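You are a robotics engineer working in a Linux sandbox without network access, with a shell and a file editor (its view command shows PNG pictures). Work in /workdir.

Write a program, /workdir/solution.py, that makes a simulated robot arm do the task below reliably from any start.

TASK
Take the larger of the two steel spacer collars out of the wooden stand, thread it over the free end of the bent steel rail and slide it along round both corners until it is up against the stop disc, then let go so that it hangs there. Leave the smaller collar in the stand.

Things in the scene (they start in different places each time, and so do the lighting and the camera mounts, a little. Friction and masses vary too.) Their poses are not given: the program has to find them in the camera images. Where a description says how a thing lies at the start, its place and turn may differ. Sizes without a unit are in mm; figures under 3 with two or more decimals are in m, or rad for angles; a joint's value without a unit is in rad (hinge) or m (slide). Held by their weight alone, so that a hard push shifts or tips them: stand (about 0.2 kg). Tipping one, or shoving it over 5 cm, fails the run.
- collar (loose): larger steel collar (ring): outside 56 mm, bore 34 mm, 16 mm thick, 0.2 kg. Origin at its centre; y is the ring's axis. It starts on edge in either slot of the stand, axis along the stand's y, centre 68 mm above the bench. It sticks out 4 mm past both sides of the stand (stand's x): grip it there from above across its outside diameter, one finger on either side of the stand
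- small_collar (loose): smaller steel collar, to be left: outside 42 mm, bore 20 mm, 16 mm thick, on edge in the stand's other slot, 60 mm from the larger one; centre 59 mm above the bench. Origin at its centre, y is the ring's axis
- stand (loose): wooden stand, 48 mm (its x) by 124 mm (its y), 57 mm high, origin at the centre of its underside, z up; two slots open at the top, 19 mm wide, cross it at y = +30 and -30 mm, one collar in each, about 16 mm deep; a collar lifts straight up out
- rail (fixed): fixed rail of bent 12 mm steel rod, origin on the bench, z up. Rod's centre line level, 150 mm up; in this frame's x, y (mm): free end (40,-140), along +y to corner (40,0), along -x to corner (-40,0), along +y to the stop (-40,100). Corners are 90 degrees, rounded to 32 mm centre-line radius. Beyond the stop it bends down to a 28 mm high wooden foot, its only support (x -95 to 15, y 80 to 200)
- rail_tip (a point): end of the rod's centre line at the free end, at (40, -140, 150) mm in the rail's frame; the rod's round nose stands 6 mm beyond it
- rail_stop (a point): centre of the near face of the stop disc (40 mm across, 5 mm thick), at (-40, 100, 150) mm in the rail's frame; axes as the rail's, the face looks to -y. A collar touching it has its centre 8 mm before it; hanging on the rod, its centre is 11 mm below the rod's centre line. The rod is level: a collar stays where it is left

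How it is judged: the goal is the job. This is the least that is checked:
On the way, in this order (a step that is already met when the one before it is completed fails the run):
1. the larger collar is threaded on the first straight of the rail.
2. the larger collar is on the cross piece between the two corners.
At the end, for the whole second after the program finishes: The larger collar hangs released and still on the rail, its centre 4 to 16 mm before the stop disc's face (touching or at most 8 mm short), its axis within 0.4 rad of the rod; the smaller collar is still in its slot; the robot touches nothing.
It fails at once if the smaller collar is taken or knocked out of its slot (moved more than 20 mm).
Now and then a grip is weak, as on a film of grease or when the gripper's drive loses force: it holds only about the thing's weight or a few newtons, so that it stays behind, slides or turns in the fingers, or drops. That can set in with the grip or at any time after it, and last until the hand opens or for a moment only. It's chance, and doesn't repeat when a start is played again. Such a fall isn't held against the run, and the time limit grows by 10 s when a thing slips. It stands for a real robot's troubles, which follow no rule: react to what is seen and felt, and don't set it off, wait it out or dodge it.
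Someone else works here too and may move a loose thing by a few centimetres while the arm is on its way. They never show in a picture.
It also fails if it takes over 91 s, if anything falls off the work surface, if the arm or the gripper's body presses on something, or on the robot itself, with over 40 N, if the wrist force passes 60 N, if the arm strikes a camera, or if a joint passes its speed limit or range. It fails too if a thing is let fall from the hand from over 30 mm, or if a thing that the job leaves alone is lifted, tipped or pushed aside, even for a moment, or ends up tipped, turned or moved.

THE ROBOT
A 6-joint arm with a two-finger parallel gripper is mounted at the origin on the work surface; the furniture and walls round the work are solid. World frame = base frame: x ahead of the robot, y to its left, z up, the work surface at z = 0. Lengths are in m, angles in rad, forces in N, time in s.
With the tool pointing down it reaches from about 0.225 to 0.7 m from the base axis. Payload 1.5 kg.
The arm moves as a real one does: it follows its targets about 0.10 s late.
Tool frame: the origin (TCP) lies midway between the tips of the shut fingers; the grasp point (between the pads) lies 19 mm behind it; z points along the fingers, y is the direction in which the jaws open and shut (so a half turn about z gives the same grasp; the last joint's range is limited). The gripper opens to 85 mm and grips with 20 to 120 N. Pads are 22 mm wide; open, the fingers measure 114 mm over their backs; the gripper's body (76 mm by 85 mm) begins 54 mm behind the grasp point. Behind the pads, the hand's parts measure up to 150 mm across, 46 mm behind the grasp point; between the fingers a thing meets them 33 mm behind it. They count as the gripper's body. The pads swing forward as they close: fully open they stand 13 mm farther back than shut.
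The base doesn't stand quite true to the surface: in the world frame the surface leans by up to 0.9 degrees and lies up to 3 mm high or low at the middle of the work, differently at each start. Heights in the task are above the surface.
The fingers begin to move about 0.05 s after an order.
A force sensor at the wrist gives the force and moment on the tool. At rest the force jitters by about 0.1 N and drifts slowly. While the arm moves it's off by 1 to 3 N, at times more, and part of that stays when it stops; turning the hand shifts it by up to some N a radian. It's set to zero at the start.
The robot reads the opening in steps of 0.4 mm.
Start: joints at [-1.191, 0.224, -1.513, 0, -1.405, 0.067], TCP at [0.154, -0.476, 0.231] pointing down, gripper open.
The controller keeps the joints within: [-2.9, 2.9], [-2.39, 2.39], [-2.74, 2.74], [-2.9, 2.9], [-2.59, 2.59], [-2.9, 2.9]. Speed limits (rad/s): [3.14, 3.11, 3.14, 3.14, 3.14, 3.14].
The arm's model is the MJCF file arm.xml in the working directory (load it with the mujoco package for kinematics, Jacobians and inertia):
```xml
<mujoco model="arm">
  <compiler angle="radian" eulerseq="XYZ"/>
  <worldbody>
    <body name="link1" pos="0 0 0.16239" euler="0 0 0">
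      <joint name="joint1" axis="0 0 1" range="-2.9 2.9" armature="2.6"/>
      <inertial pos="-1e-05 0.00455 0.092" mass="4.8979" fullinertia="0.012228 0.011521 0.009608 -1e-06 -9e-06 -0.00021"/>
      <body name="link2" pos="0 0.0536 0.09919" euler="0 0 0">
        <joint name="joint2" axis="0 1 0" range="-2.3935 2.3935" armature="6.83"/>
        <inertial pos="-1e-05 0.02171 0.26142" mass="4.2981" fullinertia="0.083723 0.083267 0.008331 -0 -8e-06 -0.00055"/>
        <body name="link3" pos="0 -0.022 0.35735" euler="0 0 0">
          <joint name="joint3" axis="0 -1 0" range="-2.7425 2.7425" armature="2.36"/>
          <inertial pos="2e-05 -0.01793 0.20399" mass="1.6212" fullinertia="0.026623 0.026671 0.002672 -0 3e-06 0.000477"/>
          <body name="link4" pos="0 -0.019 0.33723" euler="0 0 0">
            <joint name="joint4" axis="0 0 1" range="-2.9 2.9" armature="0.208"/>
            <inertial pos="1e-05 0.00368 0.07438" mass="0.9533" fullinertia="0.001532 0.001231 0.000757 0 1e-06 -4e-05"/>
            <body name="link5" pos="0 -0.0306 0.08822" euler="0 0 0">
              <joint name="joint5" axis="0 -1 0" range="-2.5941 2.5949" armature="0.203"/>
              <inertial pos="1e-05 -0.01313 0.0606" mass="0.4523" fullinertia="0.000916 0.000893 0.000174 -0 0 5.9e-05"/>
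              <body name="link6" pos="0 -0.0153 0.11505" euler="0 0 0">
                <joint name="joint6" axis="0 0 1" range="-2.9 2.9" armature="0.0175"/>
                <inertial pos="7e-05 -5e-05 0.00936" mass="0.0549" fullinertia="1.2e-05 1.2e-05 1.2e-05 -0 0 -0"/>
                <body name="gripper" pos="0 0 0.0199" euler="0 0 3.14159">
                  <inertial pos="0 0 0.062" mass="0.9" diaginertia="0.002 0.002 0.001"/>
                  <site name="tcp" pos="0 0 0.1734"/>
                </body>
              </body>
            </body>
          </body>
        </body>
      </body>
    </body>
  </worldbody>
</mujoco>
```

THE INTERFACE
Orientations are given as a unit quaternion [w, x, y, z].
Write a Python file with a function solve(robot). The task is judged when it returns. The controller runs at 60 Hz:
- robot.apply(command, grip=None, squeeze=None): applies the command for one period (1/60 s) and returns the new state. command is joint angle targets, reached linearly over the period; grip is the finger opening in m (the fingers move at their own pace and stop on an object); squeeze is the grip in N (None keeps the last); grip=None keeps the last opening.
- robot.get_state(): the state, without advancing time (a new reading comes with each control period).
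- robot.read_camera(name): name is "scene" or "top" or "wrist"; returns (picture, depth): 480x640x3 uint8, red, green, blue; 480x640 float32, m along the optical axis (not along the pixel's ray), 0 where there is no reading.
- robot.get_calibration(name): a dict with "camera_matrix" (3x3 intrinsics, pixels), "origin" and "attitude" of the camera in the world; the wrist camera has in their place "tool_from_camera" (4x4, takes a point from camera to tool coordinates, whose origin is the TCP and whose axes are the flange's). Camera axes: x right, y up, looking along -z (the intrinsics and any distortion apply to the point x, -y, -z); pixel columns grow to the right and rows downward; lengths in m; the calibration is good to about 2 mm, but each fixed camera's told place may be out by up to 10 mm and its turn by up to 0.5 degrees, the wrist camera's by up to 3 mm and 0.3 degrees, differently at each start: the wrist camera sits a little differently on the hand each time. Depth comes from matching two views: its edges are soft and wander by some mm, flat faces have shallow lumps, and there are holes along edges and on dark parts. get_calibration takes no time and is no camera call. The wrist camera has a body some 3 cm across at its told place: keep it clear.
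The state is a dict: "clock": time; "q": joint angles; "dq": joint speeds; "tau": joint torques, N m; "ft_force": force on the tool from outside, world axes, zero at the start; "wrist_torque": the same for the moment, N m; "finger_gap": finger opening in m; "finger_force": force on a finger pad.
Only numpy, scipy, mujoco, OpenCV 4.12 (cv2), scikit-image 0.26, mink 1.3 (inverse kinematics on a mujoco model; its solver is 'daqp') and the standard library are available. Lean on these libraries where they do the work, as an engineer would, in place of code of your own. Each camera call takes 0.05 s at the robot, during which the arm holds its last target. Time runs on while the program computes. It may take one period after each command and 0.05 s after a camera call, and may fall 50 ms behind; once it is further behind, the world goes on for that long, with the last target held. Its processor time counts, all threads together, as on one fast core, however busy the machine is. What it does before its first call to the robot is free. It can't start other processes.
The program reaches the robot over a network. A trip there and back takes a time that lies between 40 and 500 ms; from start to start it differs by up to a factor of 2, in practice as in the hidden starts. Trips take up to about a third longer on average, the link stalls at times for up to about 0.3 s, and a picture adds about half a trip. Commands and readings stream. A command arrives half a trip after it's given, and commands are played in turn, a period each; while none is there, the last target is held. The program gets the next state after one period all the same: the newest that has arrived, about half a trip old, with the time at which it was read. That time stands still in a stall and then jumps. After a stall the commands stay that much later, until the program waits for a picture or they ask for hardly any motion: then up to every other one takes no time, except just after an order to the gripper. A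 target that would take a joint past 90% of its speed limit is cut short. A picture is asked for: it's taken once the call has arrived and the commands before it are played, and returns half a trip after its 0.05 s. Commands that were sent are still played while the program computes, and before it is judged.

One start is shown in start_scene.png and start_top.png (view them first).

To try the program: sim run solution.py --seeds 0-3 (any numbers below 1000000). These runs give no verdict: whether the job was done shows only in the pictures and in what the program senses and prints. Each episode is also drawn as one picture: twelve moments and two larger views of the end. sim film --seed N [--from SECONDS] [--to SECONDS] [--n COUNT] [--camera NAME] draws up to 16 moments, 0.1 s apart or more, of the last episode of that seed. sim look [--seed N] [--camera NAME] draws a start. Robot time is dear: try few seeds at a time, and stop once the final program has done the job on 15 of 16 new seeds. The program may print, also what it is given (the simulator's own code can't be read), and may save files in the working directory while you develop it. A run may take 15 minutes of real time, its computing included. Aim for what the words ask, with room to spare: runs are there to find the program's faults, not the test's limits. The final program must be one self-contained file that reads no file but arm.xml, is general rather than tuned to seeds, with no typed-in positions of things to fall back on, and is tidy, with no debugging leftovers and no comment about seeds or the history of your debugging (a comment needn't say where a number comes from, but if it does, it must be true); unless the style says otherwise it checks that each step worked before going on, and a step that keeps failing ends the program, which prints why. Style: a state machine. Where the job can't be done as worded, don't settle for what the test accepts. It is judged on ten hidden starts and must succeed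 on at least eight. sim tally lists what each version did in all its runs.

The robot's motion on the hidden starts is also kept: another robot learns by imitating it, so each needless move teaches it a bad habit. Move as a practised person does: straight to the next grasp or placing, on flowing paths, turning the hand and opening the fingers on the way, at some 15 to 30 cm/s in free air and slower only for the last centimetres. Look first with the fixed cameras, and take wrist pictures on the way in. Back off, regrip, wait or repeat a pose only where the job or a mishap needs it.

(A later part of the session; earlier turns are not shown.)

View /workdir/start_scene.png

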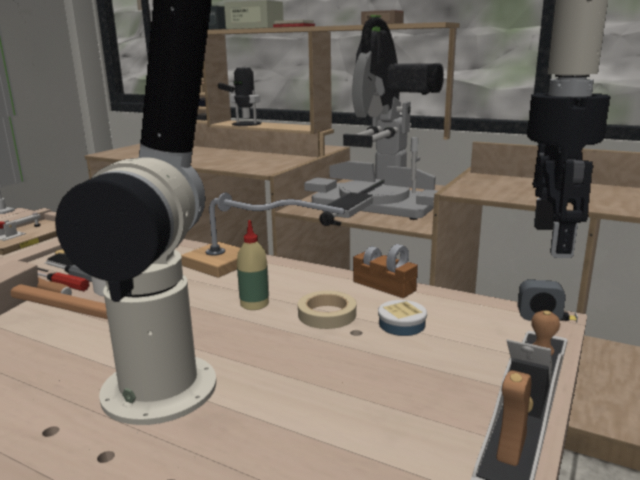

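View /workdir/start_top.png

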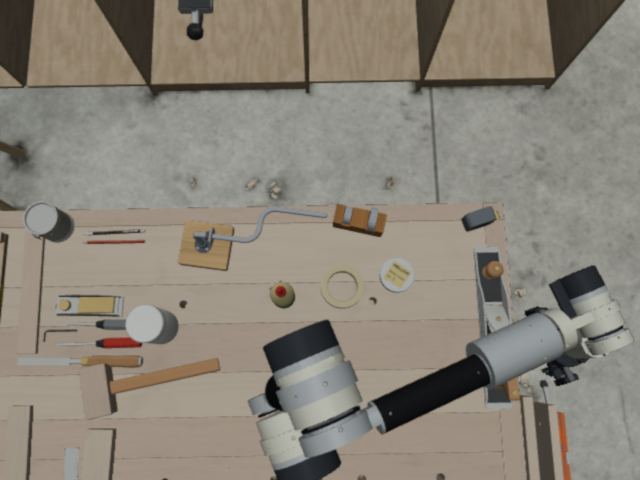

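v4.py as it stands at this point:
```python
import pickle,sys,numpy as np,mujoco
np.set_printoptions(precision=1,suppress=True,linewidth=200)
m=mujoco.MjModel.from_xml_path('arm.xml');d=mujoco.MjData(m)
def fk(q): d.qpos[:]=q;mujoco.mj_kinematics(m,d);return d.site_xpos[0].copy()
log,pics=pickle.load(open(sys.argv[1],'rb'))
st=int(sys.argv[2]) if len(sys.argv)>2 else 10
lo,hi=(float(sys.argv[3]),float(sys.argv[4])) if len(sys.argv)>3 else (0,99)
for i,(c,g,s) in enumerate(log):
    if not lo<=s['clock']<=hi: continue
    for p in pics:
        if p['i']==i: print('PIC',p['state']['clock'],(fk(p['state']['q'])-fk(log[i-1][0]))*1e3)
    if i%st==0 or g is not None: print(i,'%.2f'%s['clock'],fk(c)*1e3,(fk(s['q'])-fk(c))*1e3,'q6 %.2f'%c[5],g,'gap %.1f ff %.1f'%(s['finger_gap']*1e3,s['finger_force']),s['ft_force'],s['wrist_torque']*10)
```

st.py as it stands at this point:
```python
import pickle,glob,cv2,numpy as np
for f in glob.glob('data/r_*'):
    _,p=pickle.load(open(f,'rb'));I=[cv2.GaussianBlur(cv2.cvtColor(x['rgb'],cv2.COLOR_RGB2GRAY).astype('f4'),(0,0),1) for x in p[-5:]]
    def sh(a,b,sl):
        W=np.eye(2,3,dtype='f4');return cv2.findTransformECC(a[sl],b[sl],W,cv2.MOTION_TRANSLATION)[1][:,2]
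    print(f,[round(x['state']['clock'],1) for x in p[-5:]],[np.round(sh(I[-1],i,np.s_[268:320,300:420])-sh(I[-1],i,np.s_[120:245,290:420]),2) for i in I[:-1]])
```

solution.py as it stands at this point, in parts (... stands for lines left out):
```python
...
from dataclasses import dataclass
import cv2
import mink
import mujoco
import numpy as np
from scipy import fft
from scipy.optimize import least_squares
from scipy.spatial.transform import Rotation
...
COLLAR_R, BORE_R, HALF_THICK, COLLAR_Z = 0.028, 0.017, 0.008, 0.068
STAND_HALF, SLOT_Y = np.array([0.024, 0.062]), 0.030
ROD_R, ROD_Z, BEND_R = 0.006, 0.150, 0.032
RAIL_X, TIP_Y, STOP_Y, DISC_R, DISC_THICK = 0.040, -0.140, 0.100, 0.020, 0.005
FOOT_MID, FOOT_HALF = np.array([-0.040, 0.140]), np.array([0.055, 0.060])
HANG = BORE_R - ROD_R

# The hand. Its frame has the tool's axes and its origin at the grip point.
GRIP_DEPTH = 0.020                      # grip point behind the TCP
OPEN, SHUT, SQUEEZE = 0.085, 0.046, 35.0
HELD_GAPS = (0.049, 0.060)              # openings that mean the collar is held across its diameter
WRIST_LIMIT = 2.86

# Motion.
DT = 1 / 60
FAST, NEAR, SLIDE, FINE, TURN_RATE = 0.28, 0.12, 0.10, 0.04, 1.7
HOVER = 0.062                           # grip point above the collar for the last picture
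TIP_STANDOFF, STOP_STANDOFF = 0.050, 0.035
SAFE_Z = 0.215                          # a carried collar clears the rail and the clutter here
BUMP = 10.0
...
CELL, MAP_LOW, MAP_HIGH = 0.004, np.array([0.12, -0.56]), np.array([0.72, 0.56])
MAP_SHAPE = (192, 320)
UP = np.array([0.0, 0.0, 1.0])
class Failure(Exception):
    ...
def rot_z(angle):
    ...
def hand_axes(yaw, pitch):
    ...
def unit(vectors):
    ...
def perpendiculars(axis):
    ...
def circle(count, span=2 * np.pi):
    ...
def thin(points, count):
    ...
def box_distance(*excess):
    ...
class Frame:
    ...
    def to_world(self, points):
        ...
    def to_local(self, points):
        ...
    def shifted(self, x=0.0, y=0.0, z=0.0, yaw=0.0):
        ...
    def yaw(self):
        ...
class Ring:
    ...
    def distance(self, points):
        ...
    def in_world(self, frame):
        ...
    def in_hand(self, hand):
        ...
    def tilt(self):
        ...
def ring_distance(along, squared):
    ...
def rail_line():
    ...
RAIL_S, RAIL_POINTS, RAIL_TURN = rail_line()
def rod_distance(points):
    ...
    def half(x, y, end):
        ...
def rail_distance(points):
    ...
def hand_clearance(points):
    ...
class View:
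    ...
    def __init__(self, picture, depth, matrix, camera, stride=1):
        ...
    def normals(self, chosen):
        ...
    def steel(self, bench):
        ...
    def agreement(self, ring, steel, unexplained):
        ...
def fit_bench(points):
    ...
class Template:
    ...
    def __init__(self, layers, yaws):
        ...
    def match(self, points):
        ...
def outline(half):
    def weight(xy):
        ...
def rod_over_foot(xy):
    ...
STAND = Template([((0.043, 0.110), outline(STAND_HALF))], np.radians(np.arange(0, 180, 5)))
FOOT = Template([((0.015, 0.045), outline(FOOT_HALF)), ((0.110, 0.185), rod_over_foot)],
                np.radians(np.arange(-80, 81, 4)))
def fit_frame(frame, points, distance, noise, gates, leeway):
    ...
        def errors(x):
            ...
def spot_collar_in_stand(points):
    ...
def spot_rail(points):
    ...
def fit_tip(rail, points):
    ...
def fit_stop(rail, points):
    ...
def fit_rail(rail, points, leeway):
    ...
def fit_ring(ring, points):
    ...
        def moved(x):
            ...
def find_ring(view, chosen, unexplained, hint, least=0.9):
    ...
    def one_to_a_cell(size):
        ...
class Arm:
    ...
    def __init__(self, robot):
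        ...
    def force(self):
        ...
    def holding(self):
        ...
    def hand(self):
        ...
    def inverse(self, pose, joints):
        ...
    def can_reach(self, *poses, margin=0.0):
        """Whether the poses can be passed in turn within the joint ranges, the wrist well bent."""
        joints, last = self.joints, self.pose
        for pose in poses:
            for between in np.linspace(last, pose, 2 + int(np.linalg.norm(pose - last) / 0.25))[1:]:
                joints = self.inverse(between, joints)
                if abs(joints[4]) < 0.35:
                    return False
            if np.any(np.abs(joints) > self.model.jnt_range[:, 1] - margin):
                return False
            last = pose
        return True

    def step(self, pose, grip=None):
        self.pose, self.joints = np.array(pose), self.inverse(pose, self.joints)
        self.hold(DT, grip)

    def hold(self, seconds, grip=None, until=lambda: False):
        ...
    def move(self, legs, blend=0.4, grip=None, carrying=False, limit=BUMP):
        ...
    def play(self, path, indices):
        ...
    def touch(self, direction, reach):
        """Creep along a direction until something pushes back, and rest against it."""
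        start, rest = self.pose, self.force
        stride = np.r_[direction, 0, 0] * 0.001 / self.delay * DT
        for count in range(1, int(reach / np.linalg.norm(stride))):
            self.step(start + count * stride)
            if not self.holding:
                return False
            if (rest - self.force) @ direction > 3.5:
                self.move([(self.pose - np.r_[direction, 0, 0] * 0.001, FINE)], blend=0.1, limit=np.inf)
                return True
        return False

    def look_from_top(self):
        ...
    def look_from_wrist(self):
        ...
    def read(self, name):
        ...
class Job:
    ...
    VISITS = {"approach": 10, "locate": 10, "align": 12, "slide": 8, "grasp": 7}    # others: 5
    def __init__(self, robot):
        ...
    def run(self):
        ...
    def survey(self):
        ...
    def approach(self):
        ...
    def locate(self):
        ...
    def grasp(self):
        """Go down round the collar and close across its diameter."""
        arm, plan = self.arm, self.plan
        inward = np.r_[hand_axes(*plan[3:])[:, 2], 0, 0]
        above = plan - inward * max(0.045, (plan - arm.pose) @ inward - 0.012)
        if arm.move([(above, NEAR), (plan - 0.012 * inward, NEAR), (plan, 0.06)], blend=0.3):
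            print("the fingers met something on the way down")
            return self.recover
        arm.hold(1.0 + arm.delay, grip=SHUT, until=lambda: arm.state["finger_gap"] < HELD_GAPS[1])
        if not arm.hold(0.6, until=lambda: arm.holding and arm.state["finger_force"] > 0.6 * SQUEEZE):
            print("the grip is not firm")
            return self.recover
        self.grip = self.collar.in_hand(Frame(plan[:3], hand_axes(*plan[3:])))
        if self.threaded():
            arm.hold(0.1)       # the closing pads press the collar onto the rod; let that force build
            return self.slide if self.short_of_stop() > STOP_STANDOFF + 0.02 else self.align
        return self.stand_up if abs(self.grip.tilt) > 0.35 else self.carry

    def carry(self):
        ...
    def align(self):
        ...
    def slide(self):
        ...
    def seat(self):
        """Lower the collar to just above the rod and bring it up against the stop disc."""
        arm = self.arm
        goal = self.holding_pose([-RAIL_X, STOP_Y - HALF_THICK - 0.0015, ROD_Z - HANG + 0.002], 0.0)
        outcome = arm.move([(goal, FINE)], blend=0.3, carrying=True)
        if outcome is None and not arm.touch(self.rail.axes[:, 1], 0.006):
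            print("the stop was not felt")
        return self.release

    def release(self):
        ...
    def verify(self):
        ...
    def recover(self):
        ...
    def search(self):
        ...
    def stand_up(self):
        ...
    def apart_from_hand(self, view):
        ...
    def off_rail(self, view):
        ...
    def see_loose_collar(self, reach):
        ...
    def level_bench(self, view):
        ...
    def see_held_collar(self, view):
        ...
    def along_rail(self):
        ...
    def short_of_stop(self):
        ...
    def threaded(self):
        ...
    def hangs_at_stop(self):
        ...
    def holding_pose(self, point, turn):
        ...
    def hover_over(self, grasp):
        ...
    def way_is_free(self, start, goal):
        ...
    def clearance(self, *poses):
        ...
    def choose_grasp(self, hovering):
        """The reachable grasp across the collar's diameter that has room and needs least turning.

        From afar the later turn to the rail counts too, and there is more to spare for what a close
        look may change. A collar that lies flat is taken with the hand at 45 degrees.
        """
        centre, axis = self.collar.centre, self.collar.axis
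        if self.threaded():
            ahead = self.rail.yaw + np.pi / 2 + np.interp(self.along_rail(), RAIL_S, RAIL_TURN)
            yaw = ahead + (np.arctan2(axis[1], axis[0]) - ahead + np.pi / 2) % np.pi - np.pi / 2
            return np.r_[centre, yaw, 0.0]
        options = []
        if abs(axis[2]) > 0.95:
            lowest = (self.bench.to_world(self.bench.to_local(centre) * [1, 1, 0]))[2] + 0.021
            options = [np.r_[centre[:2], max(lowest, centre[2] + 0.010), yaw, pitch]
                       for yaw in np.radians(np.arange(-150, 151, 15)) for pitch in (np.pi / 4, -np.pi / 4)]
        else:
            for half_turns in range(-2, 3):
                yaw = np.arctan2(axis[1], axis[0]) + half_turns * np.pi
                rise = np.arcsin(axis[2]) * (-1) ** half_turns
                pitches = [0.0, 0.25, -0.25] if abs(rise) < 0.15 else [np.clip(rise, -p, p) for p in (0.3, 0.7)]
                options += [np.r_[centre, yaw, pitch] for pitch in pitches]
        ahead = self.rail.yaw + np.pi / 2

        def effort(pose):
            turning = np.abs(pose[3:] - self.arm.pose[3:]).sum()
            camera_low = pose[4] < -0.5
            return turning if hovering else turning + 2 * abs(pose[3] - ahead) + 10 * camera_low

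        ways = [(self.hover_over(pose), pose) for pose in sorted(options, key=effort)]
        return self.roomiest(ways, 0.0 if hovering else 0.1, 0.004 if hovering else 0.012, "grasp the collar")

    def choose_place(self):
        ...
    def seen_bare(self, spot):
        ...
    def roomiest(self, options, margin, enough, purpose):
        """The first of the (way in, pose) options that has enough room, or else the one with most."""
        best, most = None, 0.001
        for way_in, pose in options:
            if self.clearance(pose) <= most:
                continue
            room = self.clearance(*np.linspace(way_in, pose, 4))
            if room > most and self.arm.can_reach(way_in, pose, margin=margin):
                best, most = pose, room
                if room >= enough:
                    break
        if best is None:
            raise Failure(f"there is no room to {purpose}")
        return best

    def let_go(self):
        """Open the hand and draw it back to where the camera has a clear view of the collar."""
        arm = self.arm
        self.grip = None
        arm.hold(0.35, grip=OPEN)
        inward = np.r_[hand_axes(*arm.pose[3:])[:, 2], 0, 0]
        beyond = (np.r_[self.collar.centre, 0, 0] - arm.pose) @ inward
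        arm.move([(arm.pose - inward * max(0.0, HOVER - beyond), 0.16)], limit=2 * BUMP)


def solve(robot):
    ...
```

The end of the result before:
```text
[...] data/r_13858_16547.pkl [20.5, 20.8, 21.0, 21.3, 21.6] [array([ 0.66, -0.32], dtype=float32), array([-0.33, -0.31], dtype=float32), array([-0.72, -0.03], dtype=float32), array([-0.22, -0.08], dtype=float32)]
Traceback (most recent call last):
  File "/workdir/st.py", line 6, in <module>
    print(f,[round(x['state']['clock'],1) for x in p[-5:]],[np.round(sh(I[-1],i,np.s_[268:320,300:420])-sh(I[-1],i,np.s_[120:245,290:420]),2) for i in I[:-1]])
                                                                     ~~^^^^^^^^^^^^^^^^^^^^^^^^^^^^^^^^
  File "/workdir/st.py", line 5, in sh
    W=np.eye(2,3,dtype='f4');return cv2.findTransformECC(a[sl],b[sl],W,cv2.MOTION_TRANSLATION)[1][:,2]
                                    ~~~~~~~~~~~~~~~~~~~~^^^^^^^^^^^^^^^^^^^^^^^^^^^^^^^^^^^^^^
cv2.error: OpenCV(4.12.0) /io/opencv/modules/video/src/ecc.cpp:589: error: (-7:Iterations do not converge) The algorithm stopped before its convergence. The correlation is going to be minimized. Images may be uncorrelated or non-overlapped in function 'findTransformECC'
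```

```bash
cd /workdir; python v4.py data/r_11835* 8 12.4 14.2;echo; python v4.py data/r_11835* 8 20.5 26; sim film --seed 18 --from 21.5 --to 25.3 --n 12; python - <<'E'
import pickle,glob,cv2,numpy as np
rows=[]
for f in ('data/r_14238*','data/r_13858*','data/r_12220*'):
    _,p=pickle.load(open(glob.glob(f)[0],'rb'));I=[x['rgb'][200:340,290:430].astype('f4') for x in p[-5:]]
    I=[cv2.GaussianBlur(i*I[-1].mean()/i.mean(),(0,0),.7) for i in I]
    rows.append(np.hstack([I[-1][...,::-1]]+[128+5*(i-I[-1]) for i in I[:-1]]))
cv2.imwrite('pics/a.png',cv2.resize(np.vstack(rows).clip(0,255).astype('u1'),None,fx=2.4,fy=2.4))
E
```

View /workdir/pics/a.png

```text
592 12.53 [433.6 -52.3   8.1] [4.1 4.4 1.8] q6 -0.17 None gap 84.9 ff 0.0 [-0.3 -1.2 -0.6] [ 1.4 -4.1  0.1]
600 12.68 [433.6 -52.3   8.1] [ 0.4  2.2 -0.6] q6 -0.17 None gap 84.9 ff 0.0 [-0.4 -1.   0.1] [ 1.4 -4.2  0.2]
608 12.77 [433.6 -52.3   8.1] [ 0.4  1.2 -0.4] q6 -0.17 None gap 78.2 ff 0.0 [-0.2 -1.2  0.1] [ 1.3 -4.4  0.3]
616 12.93 [433.6 -52.3   8.1] [ 0.3  0.5 -0.1] q6 -0.17 None gap 55.0 ff 0.0 [-0.1 -1.1  0.5] [ 1.4 -4.4  0.1]
624 13.07 [433.9 -52.2   8.4] [ 0.2  0.1 -0.2] q6 -0.17 None gap 51.7 ff 40.3 [ 0.5 -0.9  0.3] [ 2.4 -4.8 -0.1]
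632 13.18 [438.1 -51.1  12.9] [-4.3 -1.1 -4.6] q6 -0.17 None gap 51.7 ff 40.6 [ 1.1 -1.3  2.7] [ 1.7 -2.4  0.3]
640 13.30 [447.9 -48.5  23. ] [-14.1  -3.7 -14.7] q6 -0.17 None gap 51.7 ff 40.7 [ 1.2 -1.1  4.6] [ 1.3 -0.8  0.5]
648 13.46 [458.8 -45.5  34.3] [-25.1  -6.6 -26. ] q6 -0.18 None gap 51.7 ff 40.7 [ 0.9 -1.1  4.4] [ 1.3 -0.8  0.5]
656 13.58 [469.8 -42.6  45.6] [-31.8  -9.2 -32.3] q6 -0.18 None gap 51.7 ff 40.2 [ 0.6 -0.6 -0.8] [ 2.  -6.5  0.3]
664 13.67 [480.7 -39.7  56.9] [-38.9 -11.8 -40. ] q6 -0.18 None gap 51.7 ff 39.7 [-0.3 -1.6 -2. ] [ 2.5 -7.6  0.1]
672 13.87 [491.5 -36.8  68.1] [-35.3 -13.  -35.5] q6 -0.19 None gap 46.9 ff 0.0 [-0.  -1.3  0.3] [ 1.2 -4.4  0.2]
680 13.99 [497.3 -35.2  74.1] [-30.7 -12.1 -30.7] q6 -0.19 None gap 46.1 ff 0.0 [-0.3 -1.1  0.4] [ 1.4 -4.3  0.4]
684 14.06 [497.6 -35.1  74.5] [-25.6 -10.9 -25.4] q6 -0.19 0.085 gap 46.1 ff 0.0 [-0.3 -2.   1. ] [ 1.5 -4.6  0.3]
688 14.10 [497.6 -35.1  74.5] [-22.2 -10.  -21.8] q6 -0.19 None gap 46.1 ff 0.0 [ 0.2 -2.5  0.5] [ 1.5 -4.2  0.3]

1016 20.50 [469.3 -48.1   9.1] [ 0.3  2.6 -0.6] q6 -0.18 None gap 84.9 ff 0.0 [-0.5 -0.8  0.3] [ 1.5 -4.1  0.1]
1024 20.62 [469.3 -48.1   9.1] [-0.4  1.3 -0.8] q6 -0.18 None gap 81.5 ff 0.0 [-0.2 -0.8  0.1] [ 1.3 -4.3  0.2]
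1032 20.75 [469.3 -48.1   9.1] [ 0.   0.7 -0.4] q6 -0.18 None gap 64.6 ff 0.0 [ 0.3 -0.9  0.4] [ 1.4 -4.4  0.2]
1040 20.86 [469.3 -48.1   9.1] [ 0.2  0.5 -0. ] q6 -0.18 None gap 51.7 ff 40.8 [ 1.1 -1.1  5.6] [-1.   1.6  0. ]
1048 21.02 [470.5 -47.8  10.3] [-1.1  0.1 -1.2] q6 -0.18 None gap 51.7 ff 40.9 [ 0.9 -0.7  3.5] [-0.2 -1.9  0.3]
1056 21.16 [477.1 -46.   17.2] [-7.8 -1.7 -8.1] q6 -0.18 None gap 51.7 ff 40.9 [ 0.9 -0.4  3.5] [ 0.  -1.8  0. ]
1064 21.25 [487.7 -43.1  28.2] [-18.4  -4.6 -19.1] q6 -0.18 None gap 51.7 ff 40.9 [ 0.8 -0.5  3.6] [ 0.2 -1.9  0.1]
1072 21.43 [498.7 -40.2  39.5] [-28.4  -7.4 -29.8] q6 -0.19 None gap 51.7 ff 40.4 [-0.  -1.2 -2.9] [ 2.4 -7.7 -0.1]
1080 21.49 [509.6 -37.3  50.8] [-35.7 -10.  -36.2] q6 -0.19 None gap 51.7 ff 40.4 [-0.5 -1.7 -1.9] [ 2.2 -6.7  0.1]
1088 21.69 [520.5 -34.4  62.1] [-29.6 -11.1 -30.1] q6 -0.20 None gap 51.7 ff 40.4 [-0.1 -0.8 -1.3] [ 1.7 -6.9  0.5]
1096 21.80 [531.5 -31.4  73.4] [-31.7 -12.1 -32.3] q6 -0.20 None gap 51.7 ff 40.4 [ 0.3 -1.5 -2.1] [ 2.1 -6.9  0.3]
1104 21.91 [542.4 -28.5  84.7] [-33.8 -12.6 -34.4] q6 -0.21 None gap 51.7 ff 40.4 [ 0.3 -0.9 -1.5] [ 2.2 -6.8  0.3]
1112 22.10 [552.5 -25.8  95.2] [-28.2 -10.8 -28.7] q6 -0.22 None gap 51.7 ff 40.4 [ 0.2 -1.1 -1.8] [ 2.  -6.9  0.1]
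1120 22.23 [557.6 -24.4 100.5] [-24.   -9.6 -24.6] q6 -0.22 None gap 51.7 ff 40.4 [ 0.6 -1.7 -0.3] [ 1.9 -7.   0.3]
1128 22.36 [558.1 -24.3 101. ] [-15.6  -7.4 -15. ] q6 -0.23 None gap 51.7 ff 40.4 [-0.5  0.1 -1.9] [ 2.  -6.7  0.3]
PIC 22.95 [ 0.  -0.8  0.5]
1136 23.02 [558.1 -24.3 101. ] [ 0.1 -0.4  0.3] q6 -0.23 None gap 51.7 ff 40.4 [ 0.2 -0.9 -1.7] [ 2.2 -6.9  0.4]
1144 23.14 [558.1 -24.3 105. ] [ 0.  -0.1 -3.9] q6 -0.23 None gap 51.7 ff 40.4 [ 0.3 -1.  -1.7] [ 2.2 -7.   0.2]
1152 23.27 [558.1 -24.3 127.7] [  0.   -0.  -26.7] q6 -0.24 None gap 51.7 ff 40.4 [ 0.3 -1.1 -1.9] [ 2.2 -6.9  0.3]
1160 23.41 [558.  -24.2 163.8] [  0.1  -0.1 -62.7] q6 -0.26 None gap 51.7 ff 40.4 [-0.1 -1.1 -2. ] [ 2.  -7.   0.3]
1168 23.54 [553.1 -19.4 191.7] [  4.2  -4.9 -87.5] q6 -0.20 None gap 51.7 ff 40.4 [ 0.1 -0.9 -2.5] [ 2.2 -7.7  0.3]
1176 23.68 [537.3  -3.9 197.8] [ 19.1 -20.4 -71.7] q6 -0.05 None gap 51.7 ff 40.4 [-0.3 -1.3  0.3] [ 1.9 -6.4  0. ]
1184 23.82 [517.9  15.  196.1] [ 39.2 -38.9 -37.4] q6 0.10 None gap 51.7 ff 40.4 [-0.1 -2.3 -0.8] [ 1.9 -6.5  0.2]
1192 23.95 [498.8  32.7 195.1] [ 56.8 -51.4 -13. ] q6 0.29 None gap 51.7 ff 40.4 [ 2.  -1.4 -3.8] [ 1.7 -6.9  0.3]
1200 24.08 [479.6  49.1 195.2] [ 62.3 -54.2  -2.8] q6 0.56 None gap 51.7 ff 40.4 [ 0.7 -1.9  0.3] [ 0.8 -5.8  0.4]
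1208 24.19 [459.9  64.4 196.2] [ 66.7 -56.1  -1.4] q6 0.99 None gap 51.7 ff 40.3 [ 2.3 -1.4  0.8] [ 1.  -4.5 -0.2]
1216 24.36 [439.4  78.6 197.8] [ 60.  -48.4  -2.7] q6 1.53 None gap 51.7 ff 40.3 [-1.8  0.1 -2.9] [ 0.4 -0.6  0. ]
1224 24.48 [424.3  88.3 191.6] [ 57.6 -43.2   4.5] q6 1.90 None gap 51.7 ff 40.3 [-2.2 -2.1 -1.8] [-0.   0.9  0. ]
1232 24.62 [420.7  90.5 169.7] [ 41.9 -31.9  27.9] q6 2.02 None gap 51.7 ff 40.4 [-1.2 -0.3 -1.6] [1.5 3.5 0.1]
1240 24.76 [420.6  90.5 143.1] [ 26.6 -20.7  55.7] q6 2.09 None gap 51.7 ff 40.4 [ 0.2 -1.8 -0.4] [ 1.4  4.8 -0.7]
1248 24.88 [420.6  90.5 116.4] [ 14.9 -10.3  81.3] q6 2.16 None gap 51.7 ff 40.4 [ 0.5  1.  -2.8] [ 3.3  5.1 -0.5]
1256 25.02 [420.6  90.5  89.8] [ 3.8  2.4 89.6] q6 2.24 None gap 51.7 ff 40.4 [ 0.   2.  -2.2] [6.4 6.  0.7]
picture: /workdir/pics/part_1_18.png
```

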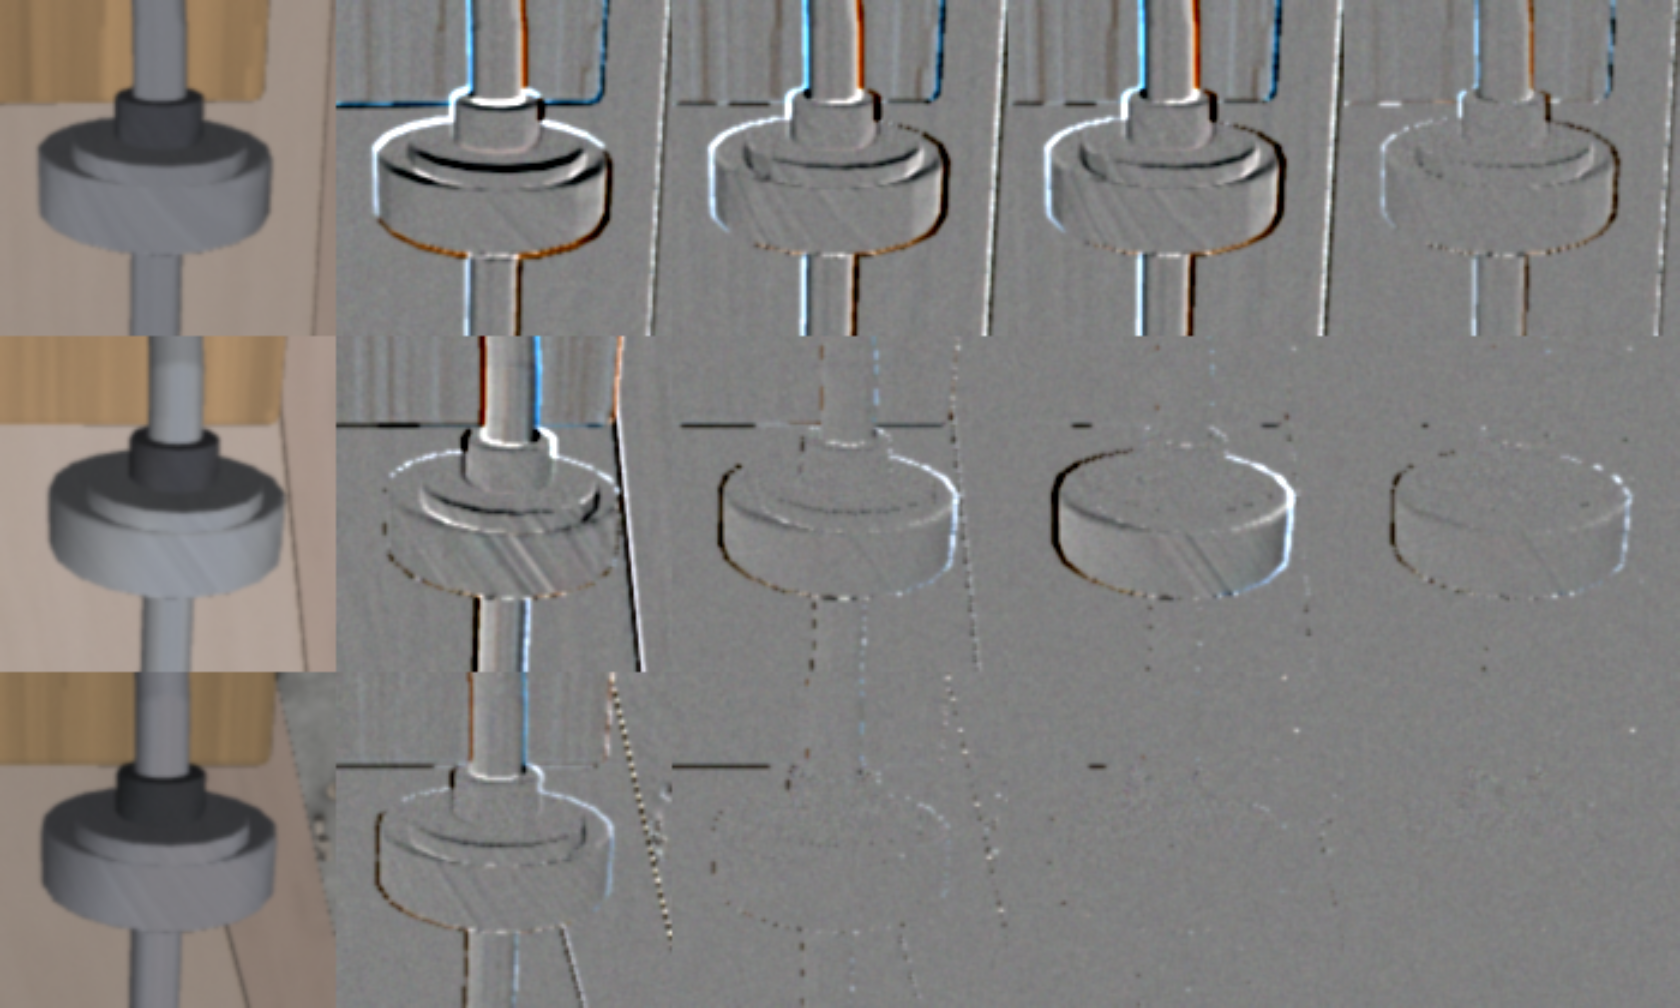

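View /workdir/pics/part_1_18.png

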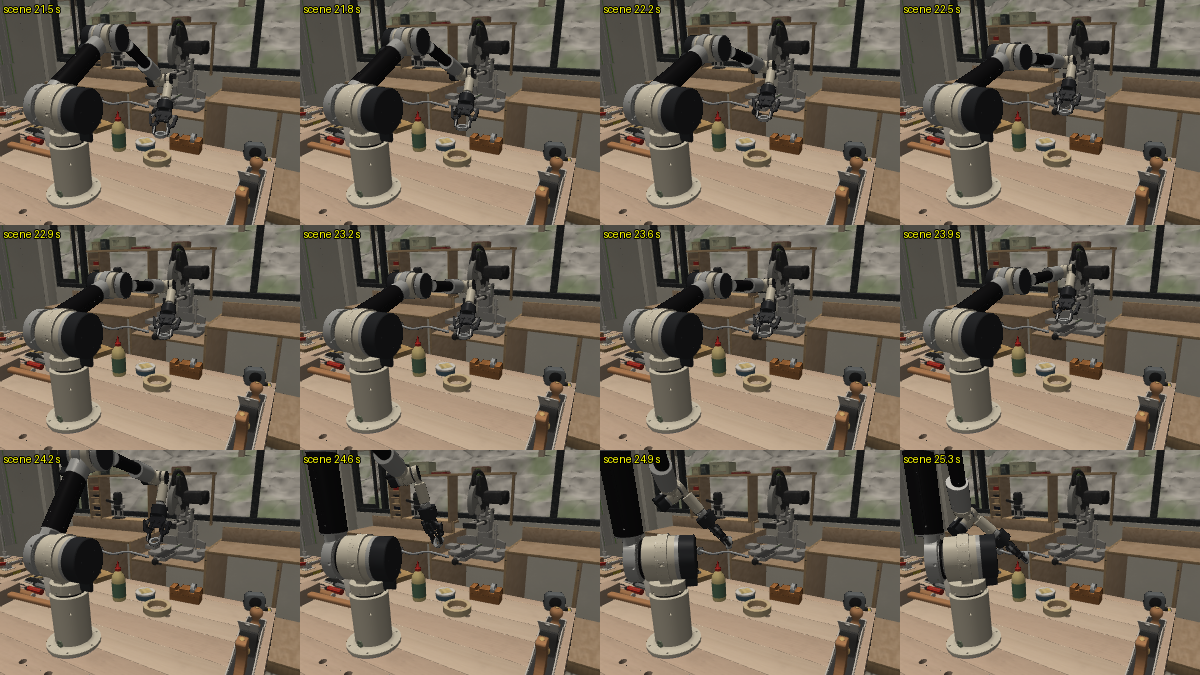

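```bash
cd /workdir; python - <<'E'
s=open('solution.py').read()
def R(a,b):
    global s
    assert s.count(a)==1,a
    s=s.replace(a,b)
def B(a,b,new):
    global s
    i=s.index(a);j=s.index(b,i);s=s[:i]+new+s[j:]
R("self.clearance(*np.linspace(way_in, pose, 4))","self.clearance(*np.linspace(way_in, pose, 2 + int(np.linalg.norm(way_in - pose) / 0.015)))")
R("abs(joints[4]) < 0.35","abs(joints[4]) < 0.5")
R("pose - last) / 0.25","pose - last) / 0.2")
R("""        self.pose, self.joints = np.array(pose), self.inverse(pose, self.joints)
        self.hold(DT, grip)
""","""        \"\"\"Go on to a nearby pose in one period, or in more if a joint would be too fast.\"\"\"
        self.pose, target = np.array(pose), self.inverse(pose, self.joints)
        periods = 1 + int(np.abs(target - self.joints).max() / (JOINT_SPEED * DT))
        for self.joints in np.linspace(self.joints, target, periods + 1)[1:]:
            self.hold(DT, grip)
""")
R("        for self.joints in np.linspace(self.joints, target, periods + 1)[1:]:\n","        for joints in np.linspace(self.joints, target, periods + 1)[1:]:\n            self.joints = joints\n")
R("WRIST_LIMIT = 2.86","WRIST_LIMIT, JOINT_SPEED = 2.86, 2.4")
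R("start, rest = self.pose, self.force\n","start, rest, holding = self.pose, self.force, self.holding\n")
R("            if not self.holding:\n                return False","            if self.holding != holding:\n                return False")
R("""        arm.hold(1.0 + arm.delay, grip=SHUT""","""        if abs(self.collar.axis[2]) > 0.95:
            # Only the pads' corners reach a flat collar: feel for what it lies on and stay just off it.
            arm.hold(arm.delay)
            arm.touch(-UP, 0.010)
            plan = arm.pose + [0, 0, PAD_SWING, 0, 0]
            arm.move([(plan, FINE)], blend=0.2)
        arm.hold(1.0 + arm.delay, grip=SHUT""")
R("HELD_GAPS = ","PAD_SWING = 0.0055                      # how far the pads of a hand at 45 degrees sink as they close\nHELD_GAPS = ")
B("            lowest = (self.bench","                       for yaw in np.radians","""            options = [np.r_[centre + 0.008 * UP, yaw, pitch]
""")
R("""        arm.hold(0.35, grip=OPEN)
""","""        if arm.holding:
            for opening in np.linspace(0.054, 0.059, 15):   # ease off, or the collar is left swinging
                arm.hold(2 * DT, grip=opening)
        arm.hold(0.25, grip=OPEN)
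""")
R("ROD_Z - HANG + 0.002]","ROD_Z - HANG + 0.0015]")
open('solution.py','w').write(s)
E
mv data/r_* old/
f(){ grep -vE "drawn|s  (survey|release)" | tr -s ' ' | tr '\n' ' ' | sed 's/seed /\nseed /g;s/(forces[^)]*)//g'; }
(cat solution.py; echo "TIMES=[0.75]"; cat drop.py still.py rec.py) > td.py; sim run td.py --seeds 18 | f
(cat solution.py; echo "TIMES=[1.1]"; cat drop.py still.py rec.py) > td.py; sim run td.py --seeds 19 | f
cat solution.py still.py rec.py > td.py; sim run td.py --seeds 27,29,30 | f; echo
sed -i 's/^for f in glob.glob(.data\/r_\*.):/for f in sorted(glob.glob("data\/r_*")):/; s/return cv2.findTransformECC(a\[sl\],b\[sl\],W,cv2.MOTION_TRANSLATION)\[1\]\[:,2\]/return cv2.findTransformECC(a[sl],b[sl],W,cv2.MOTION_TRANSLATION)[1][0,2].item()/' st.py; python st.py 2>&1 | cut -c1-250
```

```text

seed 18: stopped at 21.91 s: the arm or the gripper's body pressed on something with over 40 N (gripper body on rail_c11) (21.91 s, 0.28 s of it while the program computed)  peaks : {'wrist_N': 34.28, 'joint_speed': 0.76}  printed:  forced drop after 0.75  0.4 s approach  3.1 s locate  3.8 s grasp  5.3 s carry  6.5 s align  7.2 s recover  7.2 s search  8.5 s approach  10.3 s locate  10.8 s grasp  17.0 s stand_up  data/r_11835_16692.pkl 1 run 
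seed 19: stopped at 29.49 s: the arm or the gripper's body pressed on something with over 40 N (gripper body on rail_c16) (29.49 s, 0.5 s of it while the program computed)  peaks : {'wrist_N': 47.62, 'joint_speed': 0.67}  printed:  forced drop after 1.1  0.3 s approach  3.1 s locate  3.6 s grasp  5.3 s carry  6.9 s align  7.4 s recover  7.4 s search  8.6 s approach  10.3 s locate  10.8 s grasp  16.1 s stand_up  25.2 s approach  28.2 s locate  28.7 s grasp  data/r_13530_16751.pkl 1 run 
seed 27: ran (17.93 s, 0.12 s of it while the program computed)  peaks : {'wrist_N': 7.18, 'joint_speed': 0.57}  printed:  0.2 s approach  2.6 s locate  3.1 s grasp  4.5 s carry  6.0 s align  6.5 s slide  10.8 s align  11.3 s seat  14.9 s verify  done: the collar hangs 0.0 mm from the stop, 0.03 rad askew  data/r_13858_16791.pkl 
seed 29: ran (17.93 s, 0.28 s of it while the program computed)  peaks : {'wrist_N': 7.35, 'joint_speed': 0.57}  printed:  0.2 s approach  3.0 s locate  3.4 s grasp  5.0 s carry  5.9 s align  6.3 s slide  10.7 s align  11.2 s seat  14.8 s verify  done: the collar hangs 0.5 mm from the stop, 0.03 rad askew  data/r_16456_16793.pkl 
seed 30: ran (20.37 s, 0.27 s of it while the program computed)  peaks : {'wrist_N': 7.23, 'joint_speed': 0.57}  printed:  0.3 s approach  2.7 s locate  3.3 s grasp  5.0 s carry  6.7 s align  7.3 s slide  11.7 s align  12.3 s seat  16.4 s verify  done: the collar hangs 0.0 mm from the stop, 0.01 rad askew  data/r_11250_16801.pkl 3 run 
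data/r_11250_16801.pkl [17.0, 17.4, 17.9, 18.4, 18.9] [np.float64(0.01), np.float64(0.06), np.float64(0.04), np.float64(0.04)]
Traceback (most recent call last):
  File "/workdir/st.py", line 6, in <module>
    print(f,[round(x['state']['clock'],1) for x in p[-5:]],[np.round(sh(I[-1],i,np.s_[268:320,300:420])-sh(I[-1],i,np.s_[120:245,290:420]),2) for i in I[:-1]])
                                                                     ~~^^^^^^^^^^^^^^^^^^^^^^^^^^^^^^^^
  File "/workdir/st.py", line 5, in sh
    W=np.eye(2,3,dtype='f4');return cv2.findTransformECC(a[sl],b[sl],W,cv2.MOTION_TRANSLATION)[1][0,2].item()
                                    ~~~~~~~~~~~~~~~~~~~~^^^^^^^^^^^^^^^^^^^^^^^^^^^^^^^^^^^^^^
cv2.error: OpenCV(4.12.0) /io/opencv/modules/video/src/ecc.cpp:589: error: (-7:Iterations do not converge) The algorithm stopped before its convergence. The correlation is going to be minimized. Images may be uncorrelated or non-overlapped in functio
```

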